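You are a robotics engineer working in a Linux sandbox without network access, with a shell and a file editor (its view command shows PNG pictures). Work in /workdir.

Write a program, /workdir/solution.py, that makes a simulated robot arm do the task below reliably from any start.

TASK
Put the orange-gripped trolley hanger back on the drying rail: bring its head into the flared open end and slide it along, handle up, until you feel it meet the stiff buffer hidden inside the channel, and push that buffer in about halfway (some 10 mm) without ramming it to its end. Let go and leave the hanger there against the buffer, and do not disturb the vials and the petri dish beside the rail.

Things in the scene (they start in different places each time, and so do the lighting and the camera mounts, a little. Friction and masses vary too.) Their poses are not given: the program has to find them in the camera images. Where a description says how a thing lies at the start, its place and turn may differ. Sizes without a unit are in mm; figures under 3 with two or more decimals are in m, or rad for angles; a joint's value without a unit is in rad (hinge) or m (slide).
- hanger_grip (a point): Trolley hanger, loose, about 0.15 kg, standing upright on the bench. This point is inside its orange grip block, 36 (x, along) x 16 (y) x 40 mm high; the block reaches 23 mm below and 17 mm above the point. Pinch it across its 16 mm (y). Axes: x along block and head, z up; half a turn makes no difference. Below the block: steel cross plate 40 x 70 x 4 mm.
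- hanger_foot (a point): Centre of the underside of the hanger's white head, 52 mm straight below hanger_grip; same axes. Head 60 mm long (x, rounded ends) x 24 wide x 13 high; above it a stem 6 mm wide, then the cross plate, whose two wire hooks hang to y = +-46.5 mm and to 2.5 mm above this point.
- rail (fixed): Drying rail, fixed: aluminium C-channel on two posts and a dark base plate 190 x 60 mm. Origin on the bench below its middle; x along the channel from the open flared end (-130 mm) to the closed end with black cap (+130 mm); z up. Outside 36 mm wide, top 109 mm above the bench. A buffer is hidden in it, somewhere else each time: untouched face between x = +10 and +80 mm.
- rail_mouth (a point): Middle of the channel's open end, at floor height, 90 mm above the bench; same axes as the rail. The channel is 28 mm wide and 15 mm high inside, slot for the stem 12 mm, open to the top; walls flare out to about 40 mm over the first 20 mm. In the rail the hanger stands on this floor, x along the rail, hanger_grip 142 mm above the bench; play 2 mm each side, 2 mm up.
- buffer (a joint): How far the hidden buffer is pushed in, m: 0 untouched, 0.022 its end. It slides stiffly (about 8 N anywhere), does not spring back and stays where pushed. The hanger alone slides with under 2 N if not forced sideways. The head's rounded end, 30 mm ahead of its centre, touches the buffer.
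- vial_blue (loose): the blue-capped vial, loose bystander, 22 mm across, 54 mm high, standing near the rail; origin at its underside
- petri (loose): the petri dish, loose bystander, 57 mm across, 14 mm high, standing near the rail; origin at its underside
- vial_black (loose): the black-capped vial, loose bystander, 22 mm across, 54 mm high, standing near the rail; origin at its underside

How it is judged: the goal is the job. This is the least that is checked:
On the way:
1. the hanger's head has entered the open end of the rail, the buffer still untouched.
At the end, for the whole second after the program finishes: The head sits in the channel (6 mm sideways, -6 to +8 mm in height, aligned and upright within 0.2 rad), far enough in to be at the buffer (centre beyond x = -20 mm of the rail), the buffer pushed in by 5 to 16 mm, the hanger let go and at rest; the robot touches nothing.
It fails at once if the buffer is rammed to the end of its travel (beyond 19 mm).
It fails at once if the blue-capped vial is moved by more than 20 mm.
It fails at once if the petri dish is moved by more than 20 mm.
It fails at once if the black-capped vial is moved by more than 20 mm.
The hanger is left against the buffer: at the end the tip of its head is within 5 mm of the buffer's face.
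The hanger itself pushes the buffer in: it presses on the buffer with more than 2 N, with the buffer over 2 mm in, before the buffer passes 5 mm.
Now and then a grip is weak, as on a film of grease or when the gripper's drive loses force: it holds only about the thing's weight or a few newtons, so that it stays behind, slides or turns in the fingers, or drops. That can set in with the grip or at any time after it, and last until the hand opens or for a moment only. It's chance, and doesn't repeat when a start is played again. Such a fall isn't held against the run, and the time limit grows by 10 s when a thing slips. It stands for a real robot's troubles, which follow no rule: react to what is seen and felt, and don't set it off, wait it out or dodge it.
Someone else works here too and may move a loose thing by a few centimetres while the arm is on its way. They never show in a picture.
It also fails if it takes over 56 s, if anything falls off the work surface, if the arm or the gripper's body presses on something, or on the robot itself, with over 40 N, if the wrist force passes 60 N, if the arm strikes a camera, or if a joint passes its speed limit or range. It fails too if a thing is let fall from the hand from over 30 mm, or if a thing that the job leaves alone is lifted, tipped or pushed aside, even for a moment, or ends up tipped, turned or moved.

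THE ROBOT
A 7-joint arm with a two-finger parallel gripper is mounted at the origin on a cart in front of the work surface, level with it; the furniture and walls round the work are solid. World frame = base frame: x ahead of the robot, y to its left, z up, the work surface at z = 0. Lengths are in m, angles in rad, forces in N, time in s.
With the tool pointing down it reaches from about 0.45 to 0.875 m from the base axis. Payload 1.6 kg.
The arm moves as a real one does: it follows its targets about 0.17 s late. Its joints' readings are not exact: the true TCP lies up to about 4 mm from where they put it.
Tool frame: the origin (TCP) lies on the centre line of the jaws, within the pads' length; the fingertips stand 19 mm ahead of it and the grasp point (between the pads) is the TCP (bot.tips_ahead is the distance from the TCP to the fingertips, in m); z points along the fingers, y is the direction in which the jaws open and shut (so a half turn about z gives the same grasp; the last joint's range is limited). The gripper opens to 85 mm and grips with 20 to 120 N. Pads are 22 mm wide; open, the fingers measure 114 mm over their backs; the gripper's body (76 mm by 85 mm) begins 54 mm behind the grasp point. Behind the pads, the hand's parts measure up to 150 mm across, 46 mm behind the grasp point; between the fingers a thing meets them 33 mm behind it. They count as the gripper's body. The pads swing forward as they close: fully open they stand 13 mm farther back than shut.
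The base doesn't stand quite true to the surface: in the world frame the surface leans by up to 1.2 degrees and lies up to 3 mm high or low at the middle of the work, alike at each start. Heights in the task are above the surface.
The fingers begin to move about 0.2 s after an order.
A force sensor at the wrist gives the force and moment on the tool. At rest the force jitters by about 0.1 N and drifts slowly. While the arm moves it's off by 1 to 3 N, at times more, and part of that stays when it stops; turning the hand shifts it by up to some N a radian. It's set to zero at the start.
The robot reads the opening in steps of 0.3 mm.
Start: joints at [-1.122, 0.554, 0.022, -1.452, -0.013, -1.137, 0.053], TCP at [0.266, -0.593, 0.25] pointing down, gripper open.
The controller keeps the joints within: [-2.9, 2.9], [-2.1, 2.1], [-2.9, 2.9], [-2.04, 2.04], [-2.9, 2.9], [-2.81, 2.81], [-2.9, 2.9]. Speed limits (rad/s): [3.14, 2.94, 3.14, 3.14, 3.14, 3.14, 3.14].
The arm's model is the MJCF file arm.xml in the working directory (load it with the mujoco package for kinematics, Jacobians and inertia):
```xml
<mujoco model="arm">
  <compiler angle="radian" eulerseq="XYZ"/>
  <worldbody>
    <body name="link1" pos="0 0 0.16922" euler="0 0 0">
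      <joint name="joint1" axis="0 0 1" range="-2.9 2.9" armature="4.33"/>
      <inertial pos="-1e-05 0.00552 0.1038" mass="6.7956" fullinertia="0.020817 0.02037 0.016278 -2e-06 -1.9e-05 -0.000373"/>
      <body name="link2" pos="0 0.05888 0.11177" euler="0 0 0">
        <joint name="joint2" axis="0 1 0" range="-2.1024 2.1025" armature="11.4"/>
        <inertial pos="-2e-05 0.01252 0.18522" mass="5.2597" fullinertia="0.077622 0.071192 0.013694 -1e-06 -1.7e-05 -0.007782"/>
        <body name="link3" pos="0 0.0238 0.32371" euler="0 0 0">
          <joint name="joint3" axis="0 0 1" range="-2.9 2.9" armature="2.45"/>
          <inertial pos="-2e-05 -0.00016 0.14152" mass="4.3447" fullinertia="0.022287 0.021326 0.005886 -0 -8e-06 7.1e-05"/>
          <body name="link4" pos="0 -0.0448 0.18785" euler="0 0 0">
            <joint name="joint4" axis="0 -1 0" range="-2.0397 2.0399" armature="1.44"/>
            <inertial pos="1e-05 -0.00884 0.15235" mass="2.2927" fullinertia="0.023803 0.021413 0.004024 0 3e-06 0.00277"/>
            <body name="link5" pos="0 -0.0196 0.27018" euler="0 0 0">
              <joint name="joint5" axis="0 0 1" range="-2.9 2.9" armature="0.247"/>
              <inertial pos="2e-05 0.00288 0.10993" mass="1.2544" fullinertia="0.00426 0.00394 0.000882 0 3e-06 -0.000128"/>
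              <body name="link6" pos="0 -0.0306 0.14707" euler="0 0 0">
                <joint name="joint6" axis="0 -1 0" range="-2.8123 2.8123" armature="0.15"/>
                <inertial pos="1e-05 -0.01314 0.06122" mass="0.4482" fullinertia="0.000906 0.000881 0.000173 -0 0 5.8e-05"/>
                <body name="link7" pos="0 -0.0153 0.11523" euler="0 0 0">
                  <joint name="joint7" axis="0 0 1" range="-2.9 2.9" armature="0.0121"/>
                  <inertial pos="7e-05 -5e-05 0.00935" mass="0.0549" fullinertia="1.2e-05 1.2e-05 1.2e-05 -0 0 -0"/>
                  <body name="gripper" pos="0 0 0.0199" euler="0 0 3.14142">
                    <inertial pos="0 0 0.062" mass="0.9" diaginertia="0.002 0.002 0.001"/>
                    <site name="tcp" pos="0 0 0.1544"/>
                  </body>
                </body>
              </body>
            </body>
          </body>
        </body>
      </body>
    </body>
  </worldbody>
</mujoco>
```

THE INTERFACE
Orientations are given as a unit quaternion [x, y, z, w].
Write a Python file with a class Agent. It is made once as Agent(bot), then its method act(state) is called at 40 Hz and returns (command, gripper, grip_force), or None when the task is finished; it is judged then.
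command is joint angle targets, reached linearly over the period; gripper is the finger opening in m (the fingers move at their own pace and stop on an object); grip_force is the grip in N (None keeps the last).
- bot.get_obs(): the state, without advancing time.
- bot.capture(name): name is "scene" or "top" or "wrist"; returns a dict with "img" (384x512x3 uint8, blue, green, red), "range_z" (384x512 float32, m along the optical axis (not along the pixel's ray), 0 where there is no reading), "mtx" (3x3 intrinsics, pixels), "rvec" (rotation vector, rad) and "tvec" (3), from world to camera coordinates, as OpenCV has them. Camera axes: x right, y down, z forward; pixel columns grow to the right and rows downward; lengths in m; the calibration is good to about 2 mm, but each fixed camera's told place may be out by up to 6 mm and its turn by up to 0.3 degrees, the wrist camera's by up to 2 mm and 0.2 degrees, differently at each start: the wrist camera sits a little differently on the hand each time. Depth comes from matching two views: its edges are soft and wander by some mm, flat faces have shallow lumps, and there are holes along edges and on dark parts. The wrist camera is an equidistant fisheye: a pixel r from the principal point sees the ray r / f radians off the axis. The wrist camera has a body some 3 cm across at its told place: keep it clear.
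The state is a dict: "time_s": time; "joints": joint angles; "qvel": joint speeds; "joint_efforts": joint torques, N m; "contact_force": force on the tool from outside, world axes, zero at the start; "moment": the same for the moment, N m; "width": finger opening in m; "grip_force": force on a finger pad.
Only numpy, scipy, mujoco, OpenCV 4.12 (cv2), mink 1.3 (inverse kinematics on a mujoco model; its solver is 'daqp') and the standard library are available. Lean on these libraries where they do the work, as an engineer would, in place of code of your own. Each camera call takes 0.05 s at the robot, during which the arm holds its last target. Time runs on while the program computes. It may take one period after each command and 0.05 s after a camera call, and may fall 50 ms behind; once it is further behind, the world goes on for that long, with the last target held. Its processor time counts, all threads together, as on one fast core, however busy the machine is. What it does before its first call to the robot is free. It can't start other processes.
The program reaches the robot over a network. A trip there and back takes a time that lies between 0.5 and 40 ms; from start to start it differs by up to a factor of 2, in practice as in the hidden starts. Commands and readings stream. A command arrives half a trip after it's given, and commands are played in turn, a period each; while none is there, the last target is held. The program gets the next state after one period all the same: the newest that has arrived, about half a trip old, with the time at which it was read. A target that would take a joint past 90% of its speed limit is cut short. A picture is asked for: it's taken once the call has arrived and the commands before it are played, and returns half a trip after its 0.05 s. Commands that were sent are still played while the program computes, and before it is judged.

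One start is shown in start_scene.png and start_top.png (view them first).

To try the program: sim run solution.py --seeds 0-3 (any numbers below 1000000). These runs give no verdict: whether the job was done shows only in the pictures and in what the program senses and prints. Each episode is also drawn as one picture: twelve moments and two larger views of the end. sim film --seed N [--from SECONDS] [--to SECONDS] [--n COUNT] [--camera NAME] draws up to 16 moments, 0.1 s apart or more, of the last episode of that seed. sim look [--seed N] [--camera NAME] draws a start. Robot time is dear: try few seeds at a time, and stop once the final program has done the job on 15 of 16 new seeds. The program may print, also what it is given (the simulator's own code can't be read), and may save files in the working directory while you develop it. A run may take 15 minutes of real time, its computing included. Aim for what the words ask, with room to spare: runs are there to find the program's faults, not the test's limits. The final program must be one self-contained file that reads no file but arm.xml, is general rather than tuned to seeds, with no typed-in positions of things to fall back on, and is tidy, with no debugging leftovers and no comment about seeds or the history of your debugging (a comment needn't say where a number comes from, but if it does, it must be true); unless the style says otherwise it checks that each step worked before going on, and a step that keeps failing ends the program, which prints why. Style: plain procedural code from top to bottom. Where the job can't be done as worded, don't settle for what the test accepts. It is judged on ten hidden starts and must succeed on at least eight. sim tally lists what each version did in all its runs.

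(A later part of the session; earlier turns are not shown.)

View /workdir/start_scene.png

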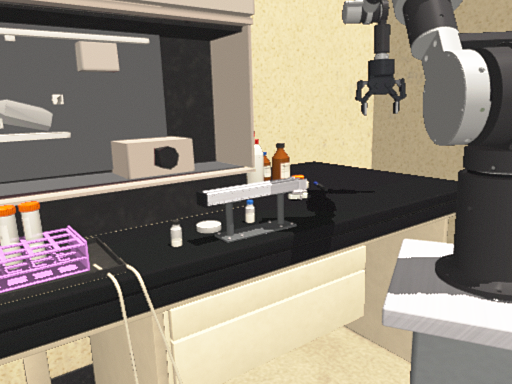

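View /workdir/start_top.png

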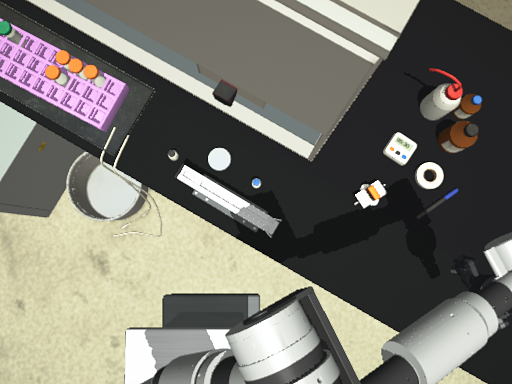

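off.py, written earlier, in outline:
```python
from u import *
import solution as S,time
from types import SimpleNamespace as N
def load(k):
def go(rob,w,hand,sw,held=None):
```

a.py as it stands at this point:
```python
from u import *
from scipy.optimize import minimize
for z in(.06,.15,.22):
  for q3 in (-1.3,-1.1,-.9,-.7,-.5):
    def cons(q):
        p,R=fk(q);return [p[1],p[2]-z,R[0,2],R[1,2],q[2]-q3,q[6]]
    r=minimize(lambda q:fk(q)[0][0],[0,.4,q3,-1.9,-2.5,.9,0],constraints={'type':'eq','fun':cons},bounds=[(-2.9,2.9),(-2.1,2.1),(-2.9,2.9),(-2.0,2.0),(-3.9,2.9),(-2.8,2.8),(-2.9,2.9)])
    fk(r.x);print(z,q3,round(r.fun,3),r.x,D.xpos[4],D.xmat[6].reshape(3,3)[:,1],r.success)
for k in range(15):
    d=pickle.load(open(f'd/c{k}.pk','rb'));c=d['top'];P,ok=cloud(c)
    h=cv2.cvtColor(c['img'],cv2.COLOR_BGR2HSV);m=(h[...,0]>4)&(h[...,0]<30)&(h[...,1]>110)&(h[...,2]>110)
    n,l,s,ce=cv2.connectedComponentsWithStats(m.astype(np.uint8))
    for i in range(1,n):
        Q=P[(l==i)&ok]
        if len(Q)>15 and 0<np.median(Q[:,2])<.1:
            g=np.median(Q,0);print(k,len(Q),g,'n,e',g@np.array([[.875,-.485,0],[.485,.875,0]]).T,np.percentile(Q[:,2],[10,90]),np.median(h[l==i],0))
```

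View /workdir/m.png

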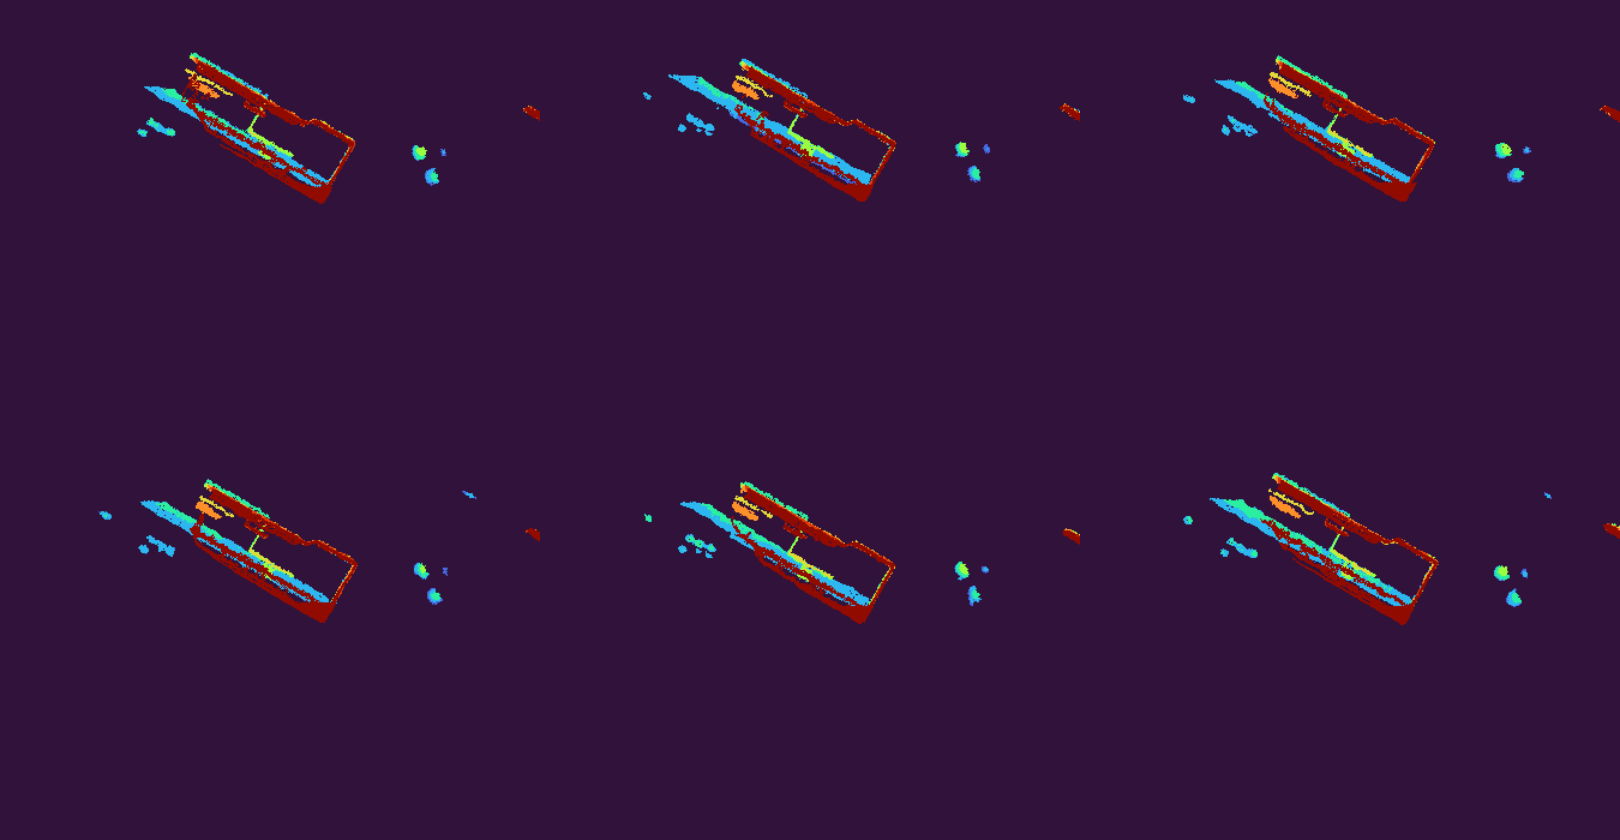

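```bash
cd /workdir; cat > a.py <<'E'
from off import *
def detail(w,q):
    if q is None: return 'IK'
    hand=S.hand_frame(q);o={}
    parts=dict(hand=(hand,S.HAND_SPHERES),cam=(hand,w.camera_sphere))
    for n,s in S.LINK_SPHERES.items():parts[n]=(S.CONFIG.get_transform_frame_to_world(n,'body').as_matrix(),s)
    for n,(T,s) in parts.items():
        c=S.apply(T,s[:,:3]);i,j=((c[:,:2]-S.MAP_CORNER)/S.MAP_CELL).astype(int).T
        m=np.hypot(w.obstacles[:,i,j],np.maximum(c[:,2]-S.MAP_LEVELS[1:,None],0)).min(0)-s[:,3]
        r=S.box_distance(S.apply(np.linalg.inv(w.rail),c),S.RAIL_HULL)-s[:,3]
        o[n]=int(m.min()*1e3)
        if n=='hand':o['rail']=(int(r.min()*1e3),int(r.argmin()))
    return o
rob,w=load(0)
caps,log=pickle.load(open('d/ex.pk','rb'))
t=np.array([l['time_s'] for l in log]);print([round(c['st']['time_s'],2) for c in caps])
q0=np.array([-0.33,0.71,-0.8,-1.64,0.57,-1.04,-2.07]);q1=np.array([0.31,0.65,-0.8,-1.64,0.52,-1.07,-1.91])
t0=caps[1]['st']['time_s']+.2+.8
for u in np.arange(.1,.6,.05):
    q=q0+(q1-q0)*(10*u**3-15*u**4+6*u**5);print(round(t0+2*u+.17,2),S.hand_frame(q)[:3,3],detail(w,q))
print(fk(q0+(q1-q0)*.25)[0])
for k in(0,2,5,9,10,12):
    rob,w=load(k)
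    if w.rail[1,0]<0:w.rail=w.rail@S.frame(rotvec=(0,0,np.pi))
    print(k,(np.linalg.inv(w.rail)@w.hanger)[:3,3],S.to_pose(w.hanger@S.DOWN,0)[3])
    for tilt in np.arange(-.8,.81,.2):
        res=[]
        for sd in(0,1):
            h=w.hanger@S.frame(rotvec=(0,0,np.pi*sd))@S.grasp_on(tilt)
            c,sw=max((S.clearance(w,S.solve_ik(S.to_pose(h,sw))),sw) for sw in np.arange(-1.2,1.6,.3))
            res+=[int(c*1e3),round(float(sw),1),detail(w,S.solve_ik(S.to_pose(h,sw))) if c>-.03 else '']
        print('  ',round(tilt,1),np.round(S.rail_swivel(w,np.linalg.inv(S.grasp_on(tilt))),3),*res)
E
OMP_NUM_THREADS=1 python a.py
```

```text
[2.47, 4.13, 6.79, 8.65, 10.51, 12.37]
5.5 [ 0.3454 -0.4191  0.199 ] {'hand': 177, 'rail': (342, 3), 'cam': 124, 'link4': 111, 'link5': 103, 'link6': 98}
5.6 [ 0.35   -0.415   0.1995] {'hand': 172, 'rail': (337, 3), 'cam': 118, 'link4': 106, 'link5': 97, 'link6': 92}
5.7 [ 0.358  -0.4079  0.2004] {'hand': 161, 'rail': (327, 3), 'cam': 108, 'link4': 101, 'link5': 86, 'link6': 83}
5.8 [ 0.3693 -0.3972  0.2018] {'hand': 146, 'rail': (314, 3), 'cam': 95, 'link4': 92, 'link5': 73, 'link6': 66}
5.9 [ 0.3836 -0.3827  0.2035] {'hand': 127, 'rail': (296, 3), 'cam': 78, 'link4': 79, 'link5': 55, 'link6': 43}
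6.0 [ 0.4001 -0.3645  0.2057] {'hand': 101, 'rail': (275, 3), 'cam': 57, 'link4': 68, 'link5': 37, 'link6': 18}
6.1 [ 0.4179 -0.3429  0.2081] {'hand': 75, 'rail': (250, 3), 'cam': 40, 'link4': 65, 'link5': 18, 'link6': -13}
6.2 [ 0.4359 -0.3185  0.2107] {'hand': 49, 'rail': (224, 3), 'cam': 31, 'link4': 64, 'link5': 8, 'link6': -37}
6.3 [ 0.4531 -0.292   0.2135] {'hand': 22, 'rail': (197, 3), 'cam': 31, 'link4': 66, 'link5': 10, 'link6': -37}
6.4 [ 0.4687 -0.2647  0.2162] {'hand': -4, 'rail': (172, 3), 'cam': 34, 'link4': 73, 'link5': 13, 'link6': -32}
[ 0.4034 -0.3607  0.2061]
0 [-0.4901  0.0791  0.0483] 0.6512498158194786
   -0.8 [-0.037  0.6  ] 210 1.2 {'hand': 210, 'rail': (334, 3), 'cam': 238, 'link4': 425, 'link5': 373, 'link6': 313} -26 0.3 {'hand': 89, 'rail': (234, 0), 'cam': 170, 'link4': 36, 'link5': 14, 'link6': -26}
   -0.6 [-0.033  0.6  ] 210 0.9 {'hand': 212, 'rail': (335, 3), 'cam': 210, 'link4': 356, 'link5': 317, 'link6': 276} 12 0.3 {'hand': 109, 'rail': (253, 0), 'cam': 195, 'link4': 68, 'link5': 38, 'link6': 12}
   -0.4 [-0.006  0.6  ] 181 0.6 {'hand': 212, 'rail': (336, 3), 'cam': 181, 'link4': 288, 'link5': 254, 'link6': 222} 46 0.3 {'hand': 134, 'rail': (274, 0), 'cam': 226, 'link4': 100, 'link5': 70, 'link6': 46}
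   -0.2 [-0.003  0.   ] 152 0.3 {'hand': 203, 'rail': (333, 5), 'cam': 152, 'link4': 216, 'link5': 189, 'link6': 159} 69 0.3 {'hand': 157, 'rail': (296, 0), 'cam': 255, 'link4': 136, 'link5': 100, 'link6': 69}
   -0.0 [-0.005  0.   ] 107 -0.6 {'hand': 183, 'rail': (316, 1), 'cam': 127, 'link4': 107, 'link5': 114, 'link6': 113} 107 -0.6 {'hand': 183, 'rail': (316, 1), 'cam': 280, 'link4': 107, 'link5': 114, 'link6': 113}
   0.2 [0.001 0.   ] 69 0.3 {'hand': 157, 'rail': (296, 0), 'cam': 101, 'link4': 136, 'link5': 100, 'link6': 69} 174 -0.3 {'hand': 203, 'rail': (333, 10), 'cam': 306, 'link4': 179, 'link5': 179, 'link6': 174}
   0.4 [0.004 0.   ] 46 0.3 {'hand': 134, 'rail': (274, 0), 'cam': 81, 'link4': 100, 'link5': 70, 'link6': 46} 212 0.6 {'hand': 212, 'rail': (336, 8), 'cam': 320, 'link4': 288, 'link5': 254, 'link6': 222}
   0.6 [0.009 0.   ] 12 0.3 {'hand': 109, 'rail': (253, 0), 'cam': 67, 'link4': 68, 'link5': 38, 'link6': 12} 212 0.9 {'hand': 212, 'rail': (335, 8), 'cam': 328, 'link4': 356, 'link5': 317, 'link6': 276}
   0.8 [0.01 0.  ] -26 0.6 {'hand': 89, 'rail': (234, 0), 'cam': 56, 'link4': 48, 'link5': 19, 'link6': -26} 210 1.2 {'hand': 210, 'rail': (334, 8), 'cam': 335, 'link4': 425, 'link5': 373, 'link6': 313}
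2 [-0.3011 -0.104   0.0488] 1.0294524221606407
   -0.8 [-0.006  0.   ] 24 1.5 {'hand': 24, 'rail': (158, 3), 'cam': 54, 'link4': 264, 'link5': 198, 'link6': 124} -50 0.6 
   -0.6 [0.011 0.   ] 24 1.5 {'hand': 24, 'rail': (160, 3), 'cam': 25, 'link4': 226, 'link5': 159, 'link6': 101} -50 1.2 
   -0.4 [0.014 0.   ] -1 1.5 {'hand': 28, 'rail': (161, 3), 'cam': -1, 'link4': 186, 'link5': 117, 'link6': 68} -50 1.2 
   -0.2 [ 0.013 -0.6  ] -15 1.2 {'hand': 18, 'rail': (155, 5), 'cam': -15, 'link4': 121, 'link5': 60, 'link6': 18} -50 0.9 
   -0.0 [ 0.013 -0.6  ] -23 1.2 {'hand': -4, 'rail': (143, 7), 'cam': -23, 'link4': 86, 'link5': 34, 'link6': -10} -10 1.2 {'hand': -4, 'rail': (143, 12), 'cam': 93, 'link4': 86, 'link5': 34, 'link6': -10}
   0.2 [ 0.013 -0.6  ] -50 0.9  18 1.2 {'hand': 18, 'rail': (155, 10), 'cam': 116, 'link4': 121, 'link5': 60, 'link6': 18}
   0.4 [ 0.014 -0.9  ] -50 1.2  28 1.5 {'hand': 28, 'rail': (161, 8), 'cam': 134, 'link4': 186, 'link5': 117, 'link6': 68}
   0.6 [ 0.014 -0.6  ] -50 1.5  24 1.5 {'hand': 24, 'rail': (160, 8), 'cam': 149, 'link4': 226, 'link5': 159, 'link6': 101}
   0.8 [ 0.015 -0.3  ] -50 1.5  24 1.5 {'hand': 24, 'rail': (158, 8), 'cam': 158, 'link4': 264, 'link5': 198, 'link6': 124}
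5 [-0.1896  0.0213  0.0492] 2.4760939001252185
   -0.8 [-0.01  0.  ] -14 1.5 {'hand': 29, 'rail': (-3, 11), 'cam': 93, 'link4': 95, 'link5': 33, 'link6': -14} -1000 1.5 
   -0.6 [0.004 0.   ] -12 1.5 {'hand': 39, 'rail': (-10, 12), 'cam': 116, 'link4': 106, 'link5': 36, 'link6': -12} -1000 1.5 
   -0.4 [0.014 0.   ] -7 0.9 {'hand': 54, 'rail': (-7, 12), 'cam': 136, 'link4': 82, 'link5': 30, 'link6': -3} -1000 1.5 
   -0.2 [ 0.013 -0.3  ] -28 -0.6 {'hand': 69, 'rail': (-6, 11), 'cam': 161, 'link4': 54, 'link5': 7, 'link6': -28} -7 -1.2 {'hand': 107, 'rail': (-7, 6), 'cam': 60, 'link4': 126, 'link5': 86, 'link6': 55}
   -0.0 [ 0.013 -0.6  ] -7 -1.2 {'hand': 89, 'rail': (-7, 11), 'cam': 183, 'link4': 80, 'link5': 37, 'link6': 6} -7 -1.2 {'hand': 89, 'rail': (-7, 6), 'cam': 44, 'link4': 80, 'link5': 37, 'link6': 6}
   0.2 [ 0.013 -0.6  ] -7 -1.2 {'hand': 107, 'rail': (-7, 11), 'cam': 206, 'link4': 126, 'link5': 86, 'link6': 55} -6 0.0 {'hand': 69, 'rail': (-6, 6), 'cam': 33, 'link4': 74, 'link5': 36, 'link6': 12}
   0.4 [ 0.014 -0.9  ] -1000 1.5  -7 0.9 {'hand': 54, 'rail': (-7, 7), 'cam': 28, 'link4': 82, 'link5': 30, 'link6': -3}
   0.6 [ 0.014 -0.9  ] -1000 1.5  -12 1.5 {'hand': 39, 'rail': (-10, 7), 'cam': 31, 'link4': 106, 'link5': 36, 'link6': -12}
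   0.8 [ 0.015 -0.3  ] -1000 1.5  -14 1.5 {'hand': 29, 'rail': (-3, 6), 'cam': 29, 'link4': 95, 'link5': 33, 'link6': -14}
9 [-0.3765 -0.227   0.0459] -3.5069866484926697
   -0.8 [-1.  0.] -13 1.5 {'hand': 50, 'rail': (282, 10), 'cam': 108, 'link4': 61, 'link5': 18, 'link6': -13} 61 0.0 {'hand': 61, 'rail': (224, 7), 'cam': 88, 'link4': 194, 'link5': 195, 'link6': 119}
   -0.6 [ 0.014 -0.6  ] -14 1.5 {'hand': 53, 'rail': (278, 11), 'cam': 111, 'link4': 79, 'link5': 32, 'link6': -14} 57 0.3 {'hand': 57, 'rail': (230, 7), 'cam': 80, 'link4': 158, 'link5': 134, 'link6': 107}
   -0.4 [ 0.014 -0.9  ] 0 1.5 {'hand': 50, 'rail': (270, 12), 'cam': 116, 'link4': 94, 'link5': 43, 'link6': 0} 51 -0.6 {'hand': 56, 'rail': (236, 7), 'cam': 78, 'link4': 54, 'link5': 51, 'link6': 62}
   -0.2 [ 0.013 -0.9  ] 2 1.5 {'hand': 47, 'rail': (261, 12), 'cam': 116, 'link4': 109, 'link5': 53, 'link6': 2} 55 1.5 {'hand': 55, 'rail': (244, 7), 'cam': 83, 'link4': 170, 'link5': 102, 'link6': 57}
   -0.0 [ 0.013 -0.6  ] 15 1.5 {'hand': 52, 'rail': (252, 12), 'cam': 123, 'link4': 137, 'link5': 68, 'link6': 15} 15 1.5 {'hand': 52, 'rail': (252, 7), 'cam': 75, 'link4': 137, 'link5': 68, 'link6': 15}
   0.2 [ 0.013 -0.6  ] 55 1.5 {'hand': 55, 'rail': (244, 12), 'cam': 133, 'link4': 170, 'link5': 102, 'link6': 57} 2 1.5 {'hand': 47, 'rail': (261, 7), 'cam': 70, 'link4': 109, 'link5': 53, 'link6': 2}
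   0.4 [ 0.014 -0.6  ] 51 -0.6 {'hand': 56, 'rail': (236, 12), 'cam': 139, 'link4': 54, 'link5': 51, 'link6': 62} 0 1.5 {'hand': 50, 'rail': (270, 7), 'cam': 66, 'link4': 94, 'link5': 43, 'link6': 0}
   0.6 [ 0.014 -0.9  ] 57 0.3 {'hand': 57, 'rail': (230, 12), 'cam': 146, 'link4': 158, 'link5': 134, 'link6': 107} -14 1.5 {'hand': 53, 'rail': (278, 6), 'cam': 65, 'link4': 79, 'link5': 32, 'link6': -14}
   0.8 [ 0.015 -0.3  ] 61 0.0 {'hand': 61, 'rail': (224, 12), 'cam': 150, 'link4': 194, 'link5': 195, 'link6': 119} -4 0.3 {'hand': 50, 'rail': (282, 5), 'cam': 65, 'link4': 8, 'link5': -4, 'link6': -3}
10 [-0.1315 -0.0875  0.0481] -3.3071399595403084
   -0.8 [-0.002 -0.3  ] -47 1.5  -1000 1.5 
   -0.6 [ 0.014 -0.3  ] -52 1.5  -1000 1.5 
   -0.4 [ 0.013 -0.3  ] -47 -0.3  -16 -0.3 {'hand': 0, 'rail': (-3, 1), 'cam': -16, 'link4': 97, 'link5': 54, 'link6': 10}
   -0.2 [ 0.013 -0.3  ] -50 1.5  -28 0.0 {'hand': 1, 'rail': (13, 1), 'cam': -28, 'link4': 87, 'link5': 48, 'link6': 20}
   -0.0 [ 0.013 -0.3  ] -35 -0.3  -23 0.3 {'hand': -21, 'rail': (29, 2), 'cam': -23, 'link4': 57, 'link5': 26, 'link6': -17}
   0.2 [ 0.013 -0.6  ] 1 0.0 {'hand': 1, 'rail': (13, 1), 'cam': 91, 'link4': 87, 'link5': 48, 'link6': 20} -50 1.5 
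   0.4 [ 0.014 -0.9  ] -3 -0.9 {'hand': 0, 'rail': (-3, 1), 'cam': 111, 'link4': 93, 'link5': 53, 'link6': 9} -47 -0.3 
   0.6 [ 0.014 -0.9  ] -1000 1.5  -52 1.5 
   0.8 [ 0.015 -0.9  ] -1000 1.5  -47 1.5 
12 [-0.2081 -0.0316  0.0483] 0.4459513028707307
   -0.8 [-0.034  0.6  ] 17 0.6 {'hand': 17, 'rail': (45, 5), 'cam': 47, 'link4': 223, 'link5': 190, 'link6': 119} -50 -1.2 
   -0.6 [-0.025  0.   ] 17 0.6 {'hand': 17, 'rail': (41, 5), 'cam': 18, 'link4': 172, 'link5': 127, 'link6': 88} -50 0.3 
   -0.4 [-0.018  0.6  ] -11 0.6 {'hand': 21, 'rail': (34, 7), 'cam': -11, 'link4': 125, 'link5': 75, 'link6': 33} -50 0.3 
   -0.2 [-0.03  0.3 ] -28 0.6 {'hand': 15, 'rail': (26, 7), 'cam': -28, 'link4': 92, 'link5': 42, 'link6': 11} -50 0.6 
   -0.0 [-0.013  0.   ] -28 0.9 {'hand': -4, 'rail': (18, 7), 'cam': -28, 'link4': 68, 'link5': 22, 'link6': -13} -21 0.6 {'hand': -4, 'rail': (18, 12), 'cam': 93, 'link4': 52, 'link5': 8, 'link6': -21}
   0.2 [-0.019  0.   ] -50 1.5  11 0.6 {'hand': 15, 'rail': (26, 12), 'cam': 113, 'link4': 92, 'link5': 42, 'link6': 11}
   0.4 [-0.019  0.   ] -50 1.5  21 0.6 {'hand': 21, 'rail': (34, 12), 'cam': 134, 'link4': 125, 'link5': 75, 'link6': 33}
   0.6 [-0.019 -0.3  ] -50 1.2  17 0.6 {'hand': 17, 'rail': (41, 10), 'cam': 148, 'link4': 172, 'link5': 127, 'link6': 88}
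   0.8 [-0.015 -0.3  ] -50 -1.2  17 0.6 {'hand': 17, 'rail': (45, 10), 'cam': 157, 'link4': 223, 'link5': 190, 'link6': 119}
```

```bash
cd /workdir; cat > a.py <<'E'
from off import *
caps,log=pickle.load(open('d/ex.pk','rb'))
a=np.radians(59); E=np.array([[np.sin(a),-np.cos(a),0],[np.cos(a),np.sin(a),0],[0,0,1]])
rows=[]
for ds in([pickle.load(open('d/c0.pk','rb'))]+caps[2:],[pickle.load(open('d/c12.pk','rb'))]):
  sets=[]
  for k,d in enumerate(ds):
    for n,col in(('top',(0,255,0)),('scene',(0,128,255)),('wrist',(255,128,0))):
        if k and n!='wrist':continue
        rob=N(bot=N(capture=lambda n:d[n]),rays={});v=S.take_view(rob,n)
        b=S.fit_bench(v);print(n,b[:3,2],b[2,3])
        Q=S.apply(np.linalg.inv(b),v.points[v.flat])@E.T;sets.append((Q,col))
  rows.append(np.hstack([plot([(Q[(Q[:,1]>-.05)&(Q[:,1]<.12)],c) for Q,c in sets],0,2,.3,-.05,1/750,750,75),
   plot([(Q[(Q[:,2]>.05)&(Q[:,2]<.45)],c) for Q,c in sets],1,0,-.1,.5,.0004,750,50),plot([(Q[(Q[:,2]>.45)],c) for Q,c in sets],1,0,-.1,.5,.0004,750,50)]))
cv2.imwrite('m.png',np.vstack(rows))
E
python a.py
```

View /workdir/m.png

```text
top [-0.0164 -0.0083  0.9998] 0.00035897204672342964
scene [-0.0288 -0.0038  0.9996] -0.01500666858755023
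wrist [-0.016  -0.0012  0.9999] -0.0017742394902070533
wrist [-0.0151  0.0028  0.9999] -0.002672840039094568
wrist [-0.0172  0.0005  0.9999] -0.0024056084799037912
wrist [-0.0181 -0.0032  0.9998] -0.0027358331338404067
wrist [-0.0215  0.0002  0.9998] -0.004171178897381248
top [-0.015  -0.0064  0.9999] -0.003466908115663533
scene [-0.023   0.003   0.9997] -0.005528947355491667
wrist [-0.0174 -0.0012  0.9998] -0.0034509705654845696
```

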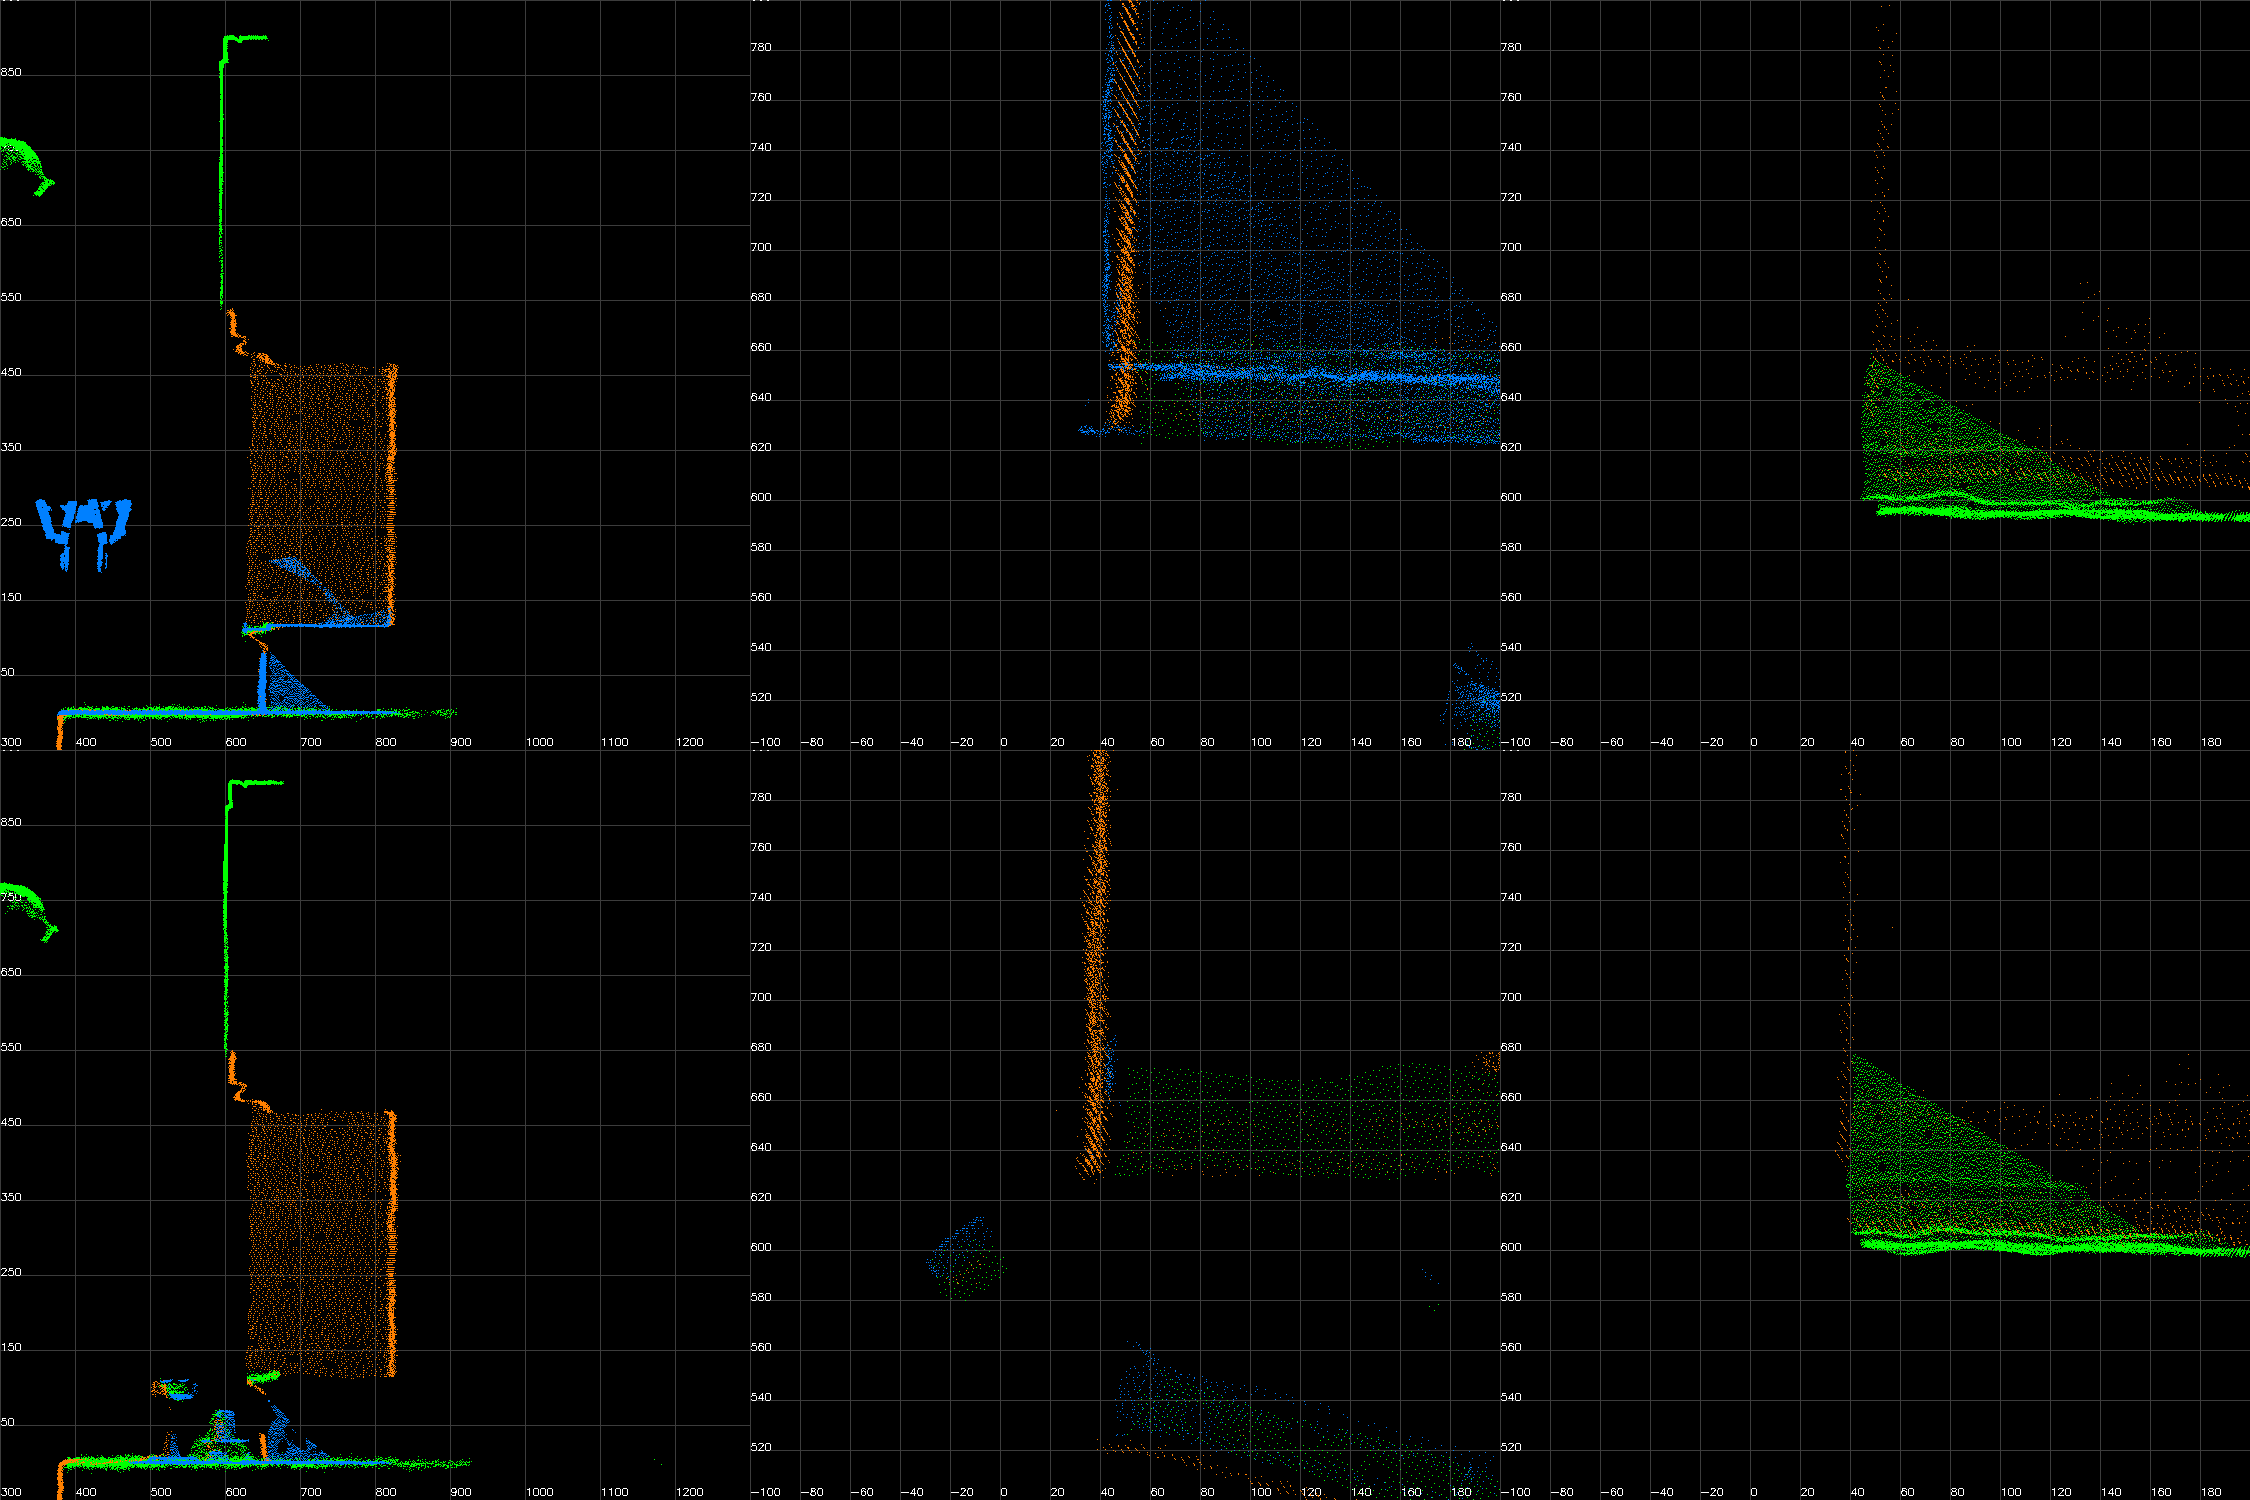

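```bash
cd /workdir; cat solution.py > dev.py; cat >> dev.py <<'E'

def do_job(rob):
    rob.joints = rob.state["joints"].copy()
    rob.home = rob.pose = to_pose(hand_frame(rob.joints), rob.joints[2])
    work = yield from look_round(rob)
    a=np.radians(59);n=np.array([np.sin(a),-np.cos(a),0]);e=np.array([np.cos(a),np.sin(a),0]);z=np.array([0,0,1.])
    def H(N,E,Z,t=0): return frame(N*n+E*e+Z*z,(0,0,a))@frame(rotvec=(0,t,0))@DOWN
    def probe(h0,h1):
        yield from wait(.3)
        f=force(rob,4)
        ok=yield from shift(rob,h1,4.0,force_limit=4.)
        p=to_frame(rob.pose)[:3,3];print('free' if ok else 'touch',p@n,p@e,p[2],force(rob)-f)
        yield from shift(rob,h0,.6,100)
    yield from travel(rob,work,H(.66,-.03,.2,-.6),0.)
    yield from probe(H(.66,-.03,.2,-.6),H(.66,.035,.2,-.6))
    yield from move(rob,to_pose(H(.52,-.05,.2,-.6),0.),1.2)
    yield from move(rob,to_pose(H(.51,.045,.15),0.),1.5)
    yield from probe(H(.51,.045,.15),H(.51,.045,.15) if 0 else H(.568,.045,.15))
    yield from move(rob,to_pose(H(.51,.15,.15),0.),1.)
    yield from probe(H(.51,.15,.15),H(.568,.15,.15))
E
sim run dev.py --seeds 37
```

```text
seed 37: ran (20.38 s, 0.14 s of it while the program computed)
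  peaks (forces smoothed over 0.04 s; joint_speed as a share of its limit): {'wrist_N': 9.25, 'joint_speed': 0.61}
  printed:
    touch 0.6600634575610569 0.015370707938027223 0.19995741288357072 [-3.37173446 -4.02519771  1.21208919]
    touch 0.5562067978877212 0.04489089308355388 0.14980536283576287 [-4.10072681  2.70714927  1.28133233]
    free 0.568 0.14999999999999997 0.15 [-0.04400401  0.15721651 -0.08802939]
seed 37 drawn, picture: /workdir/pics/film_18_37.png
1 run
```

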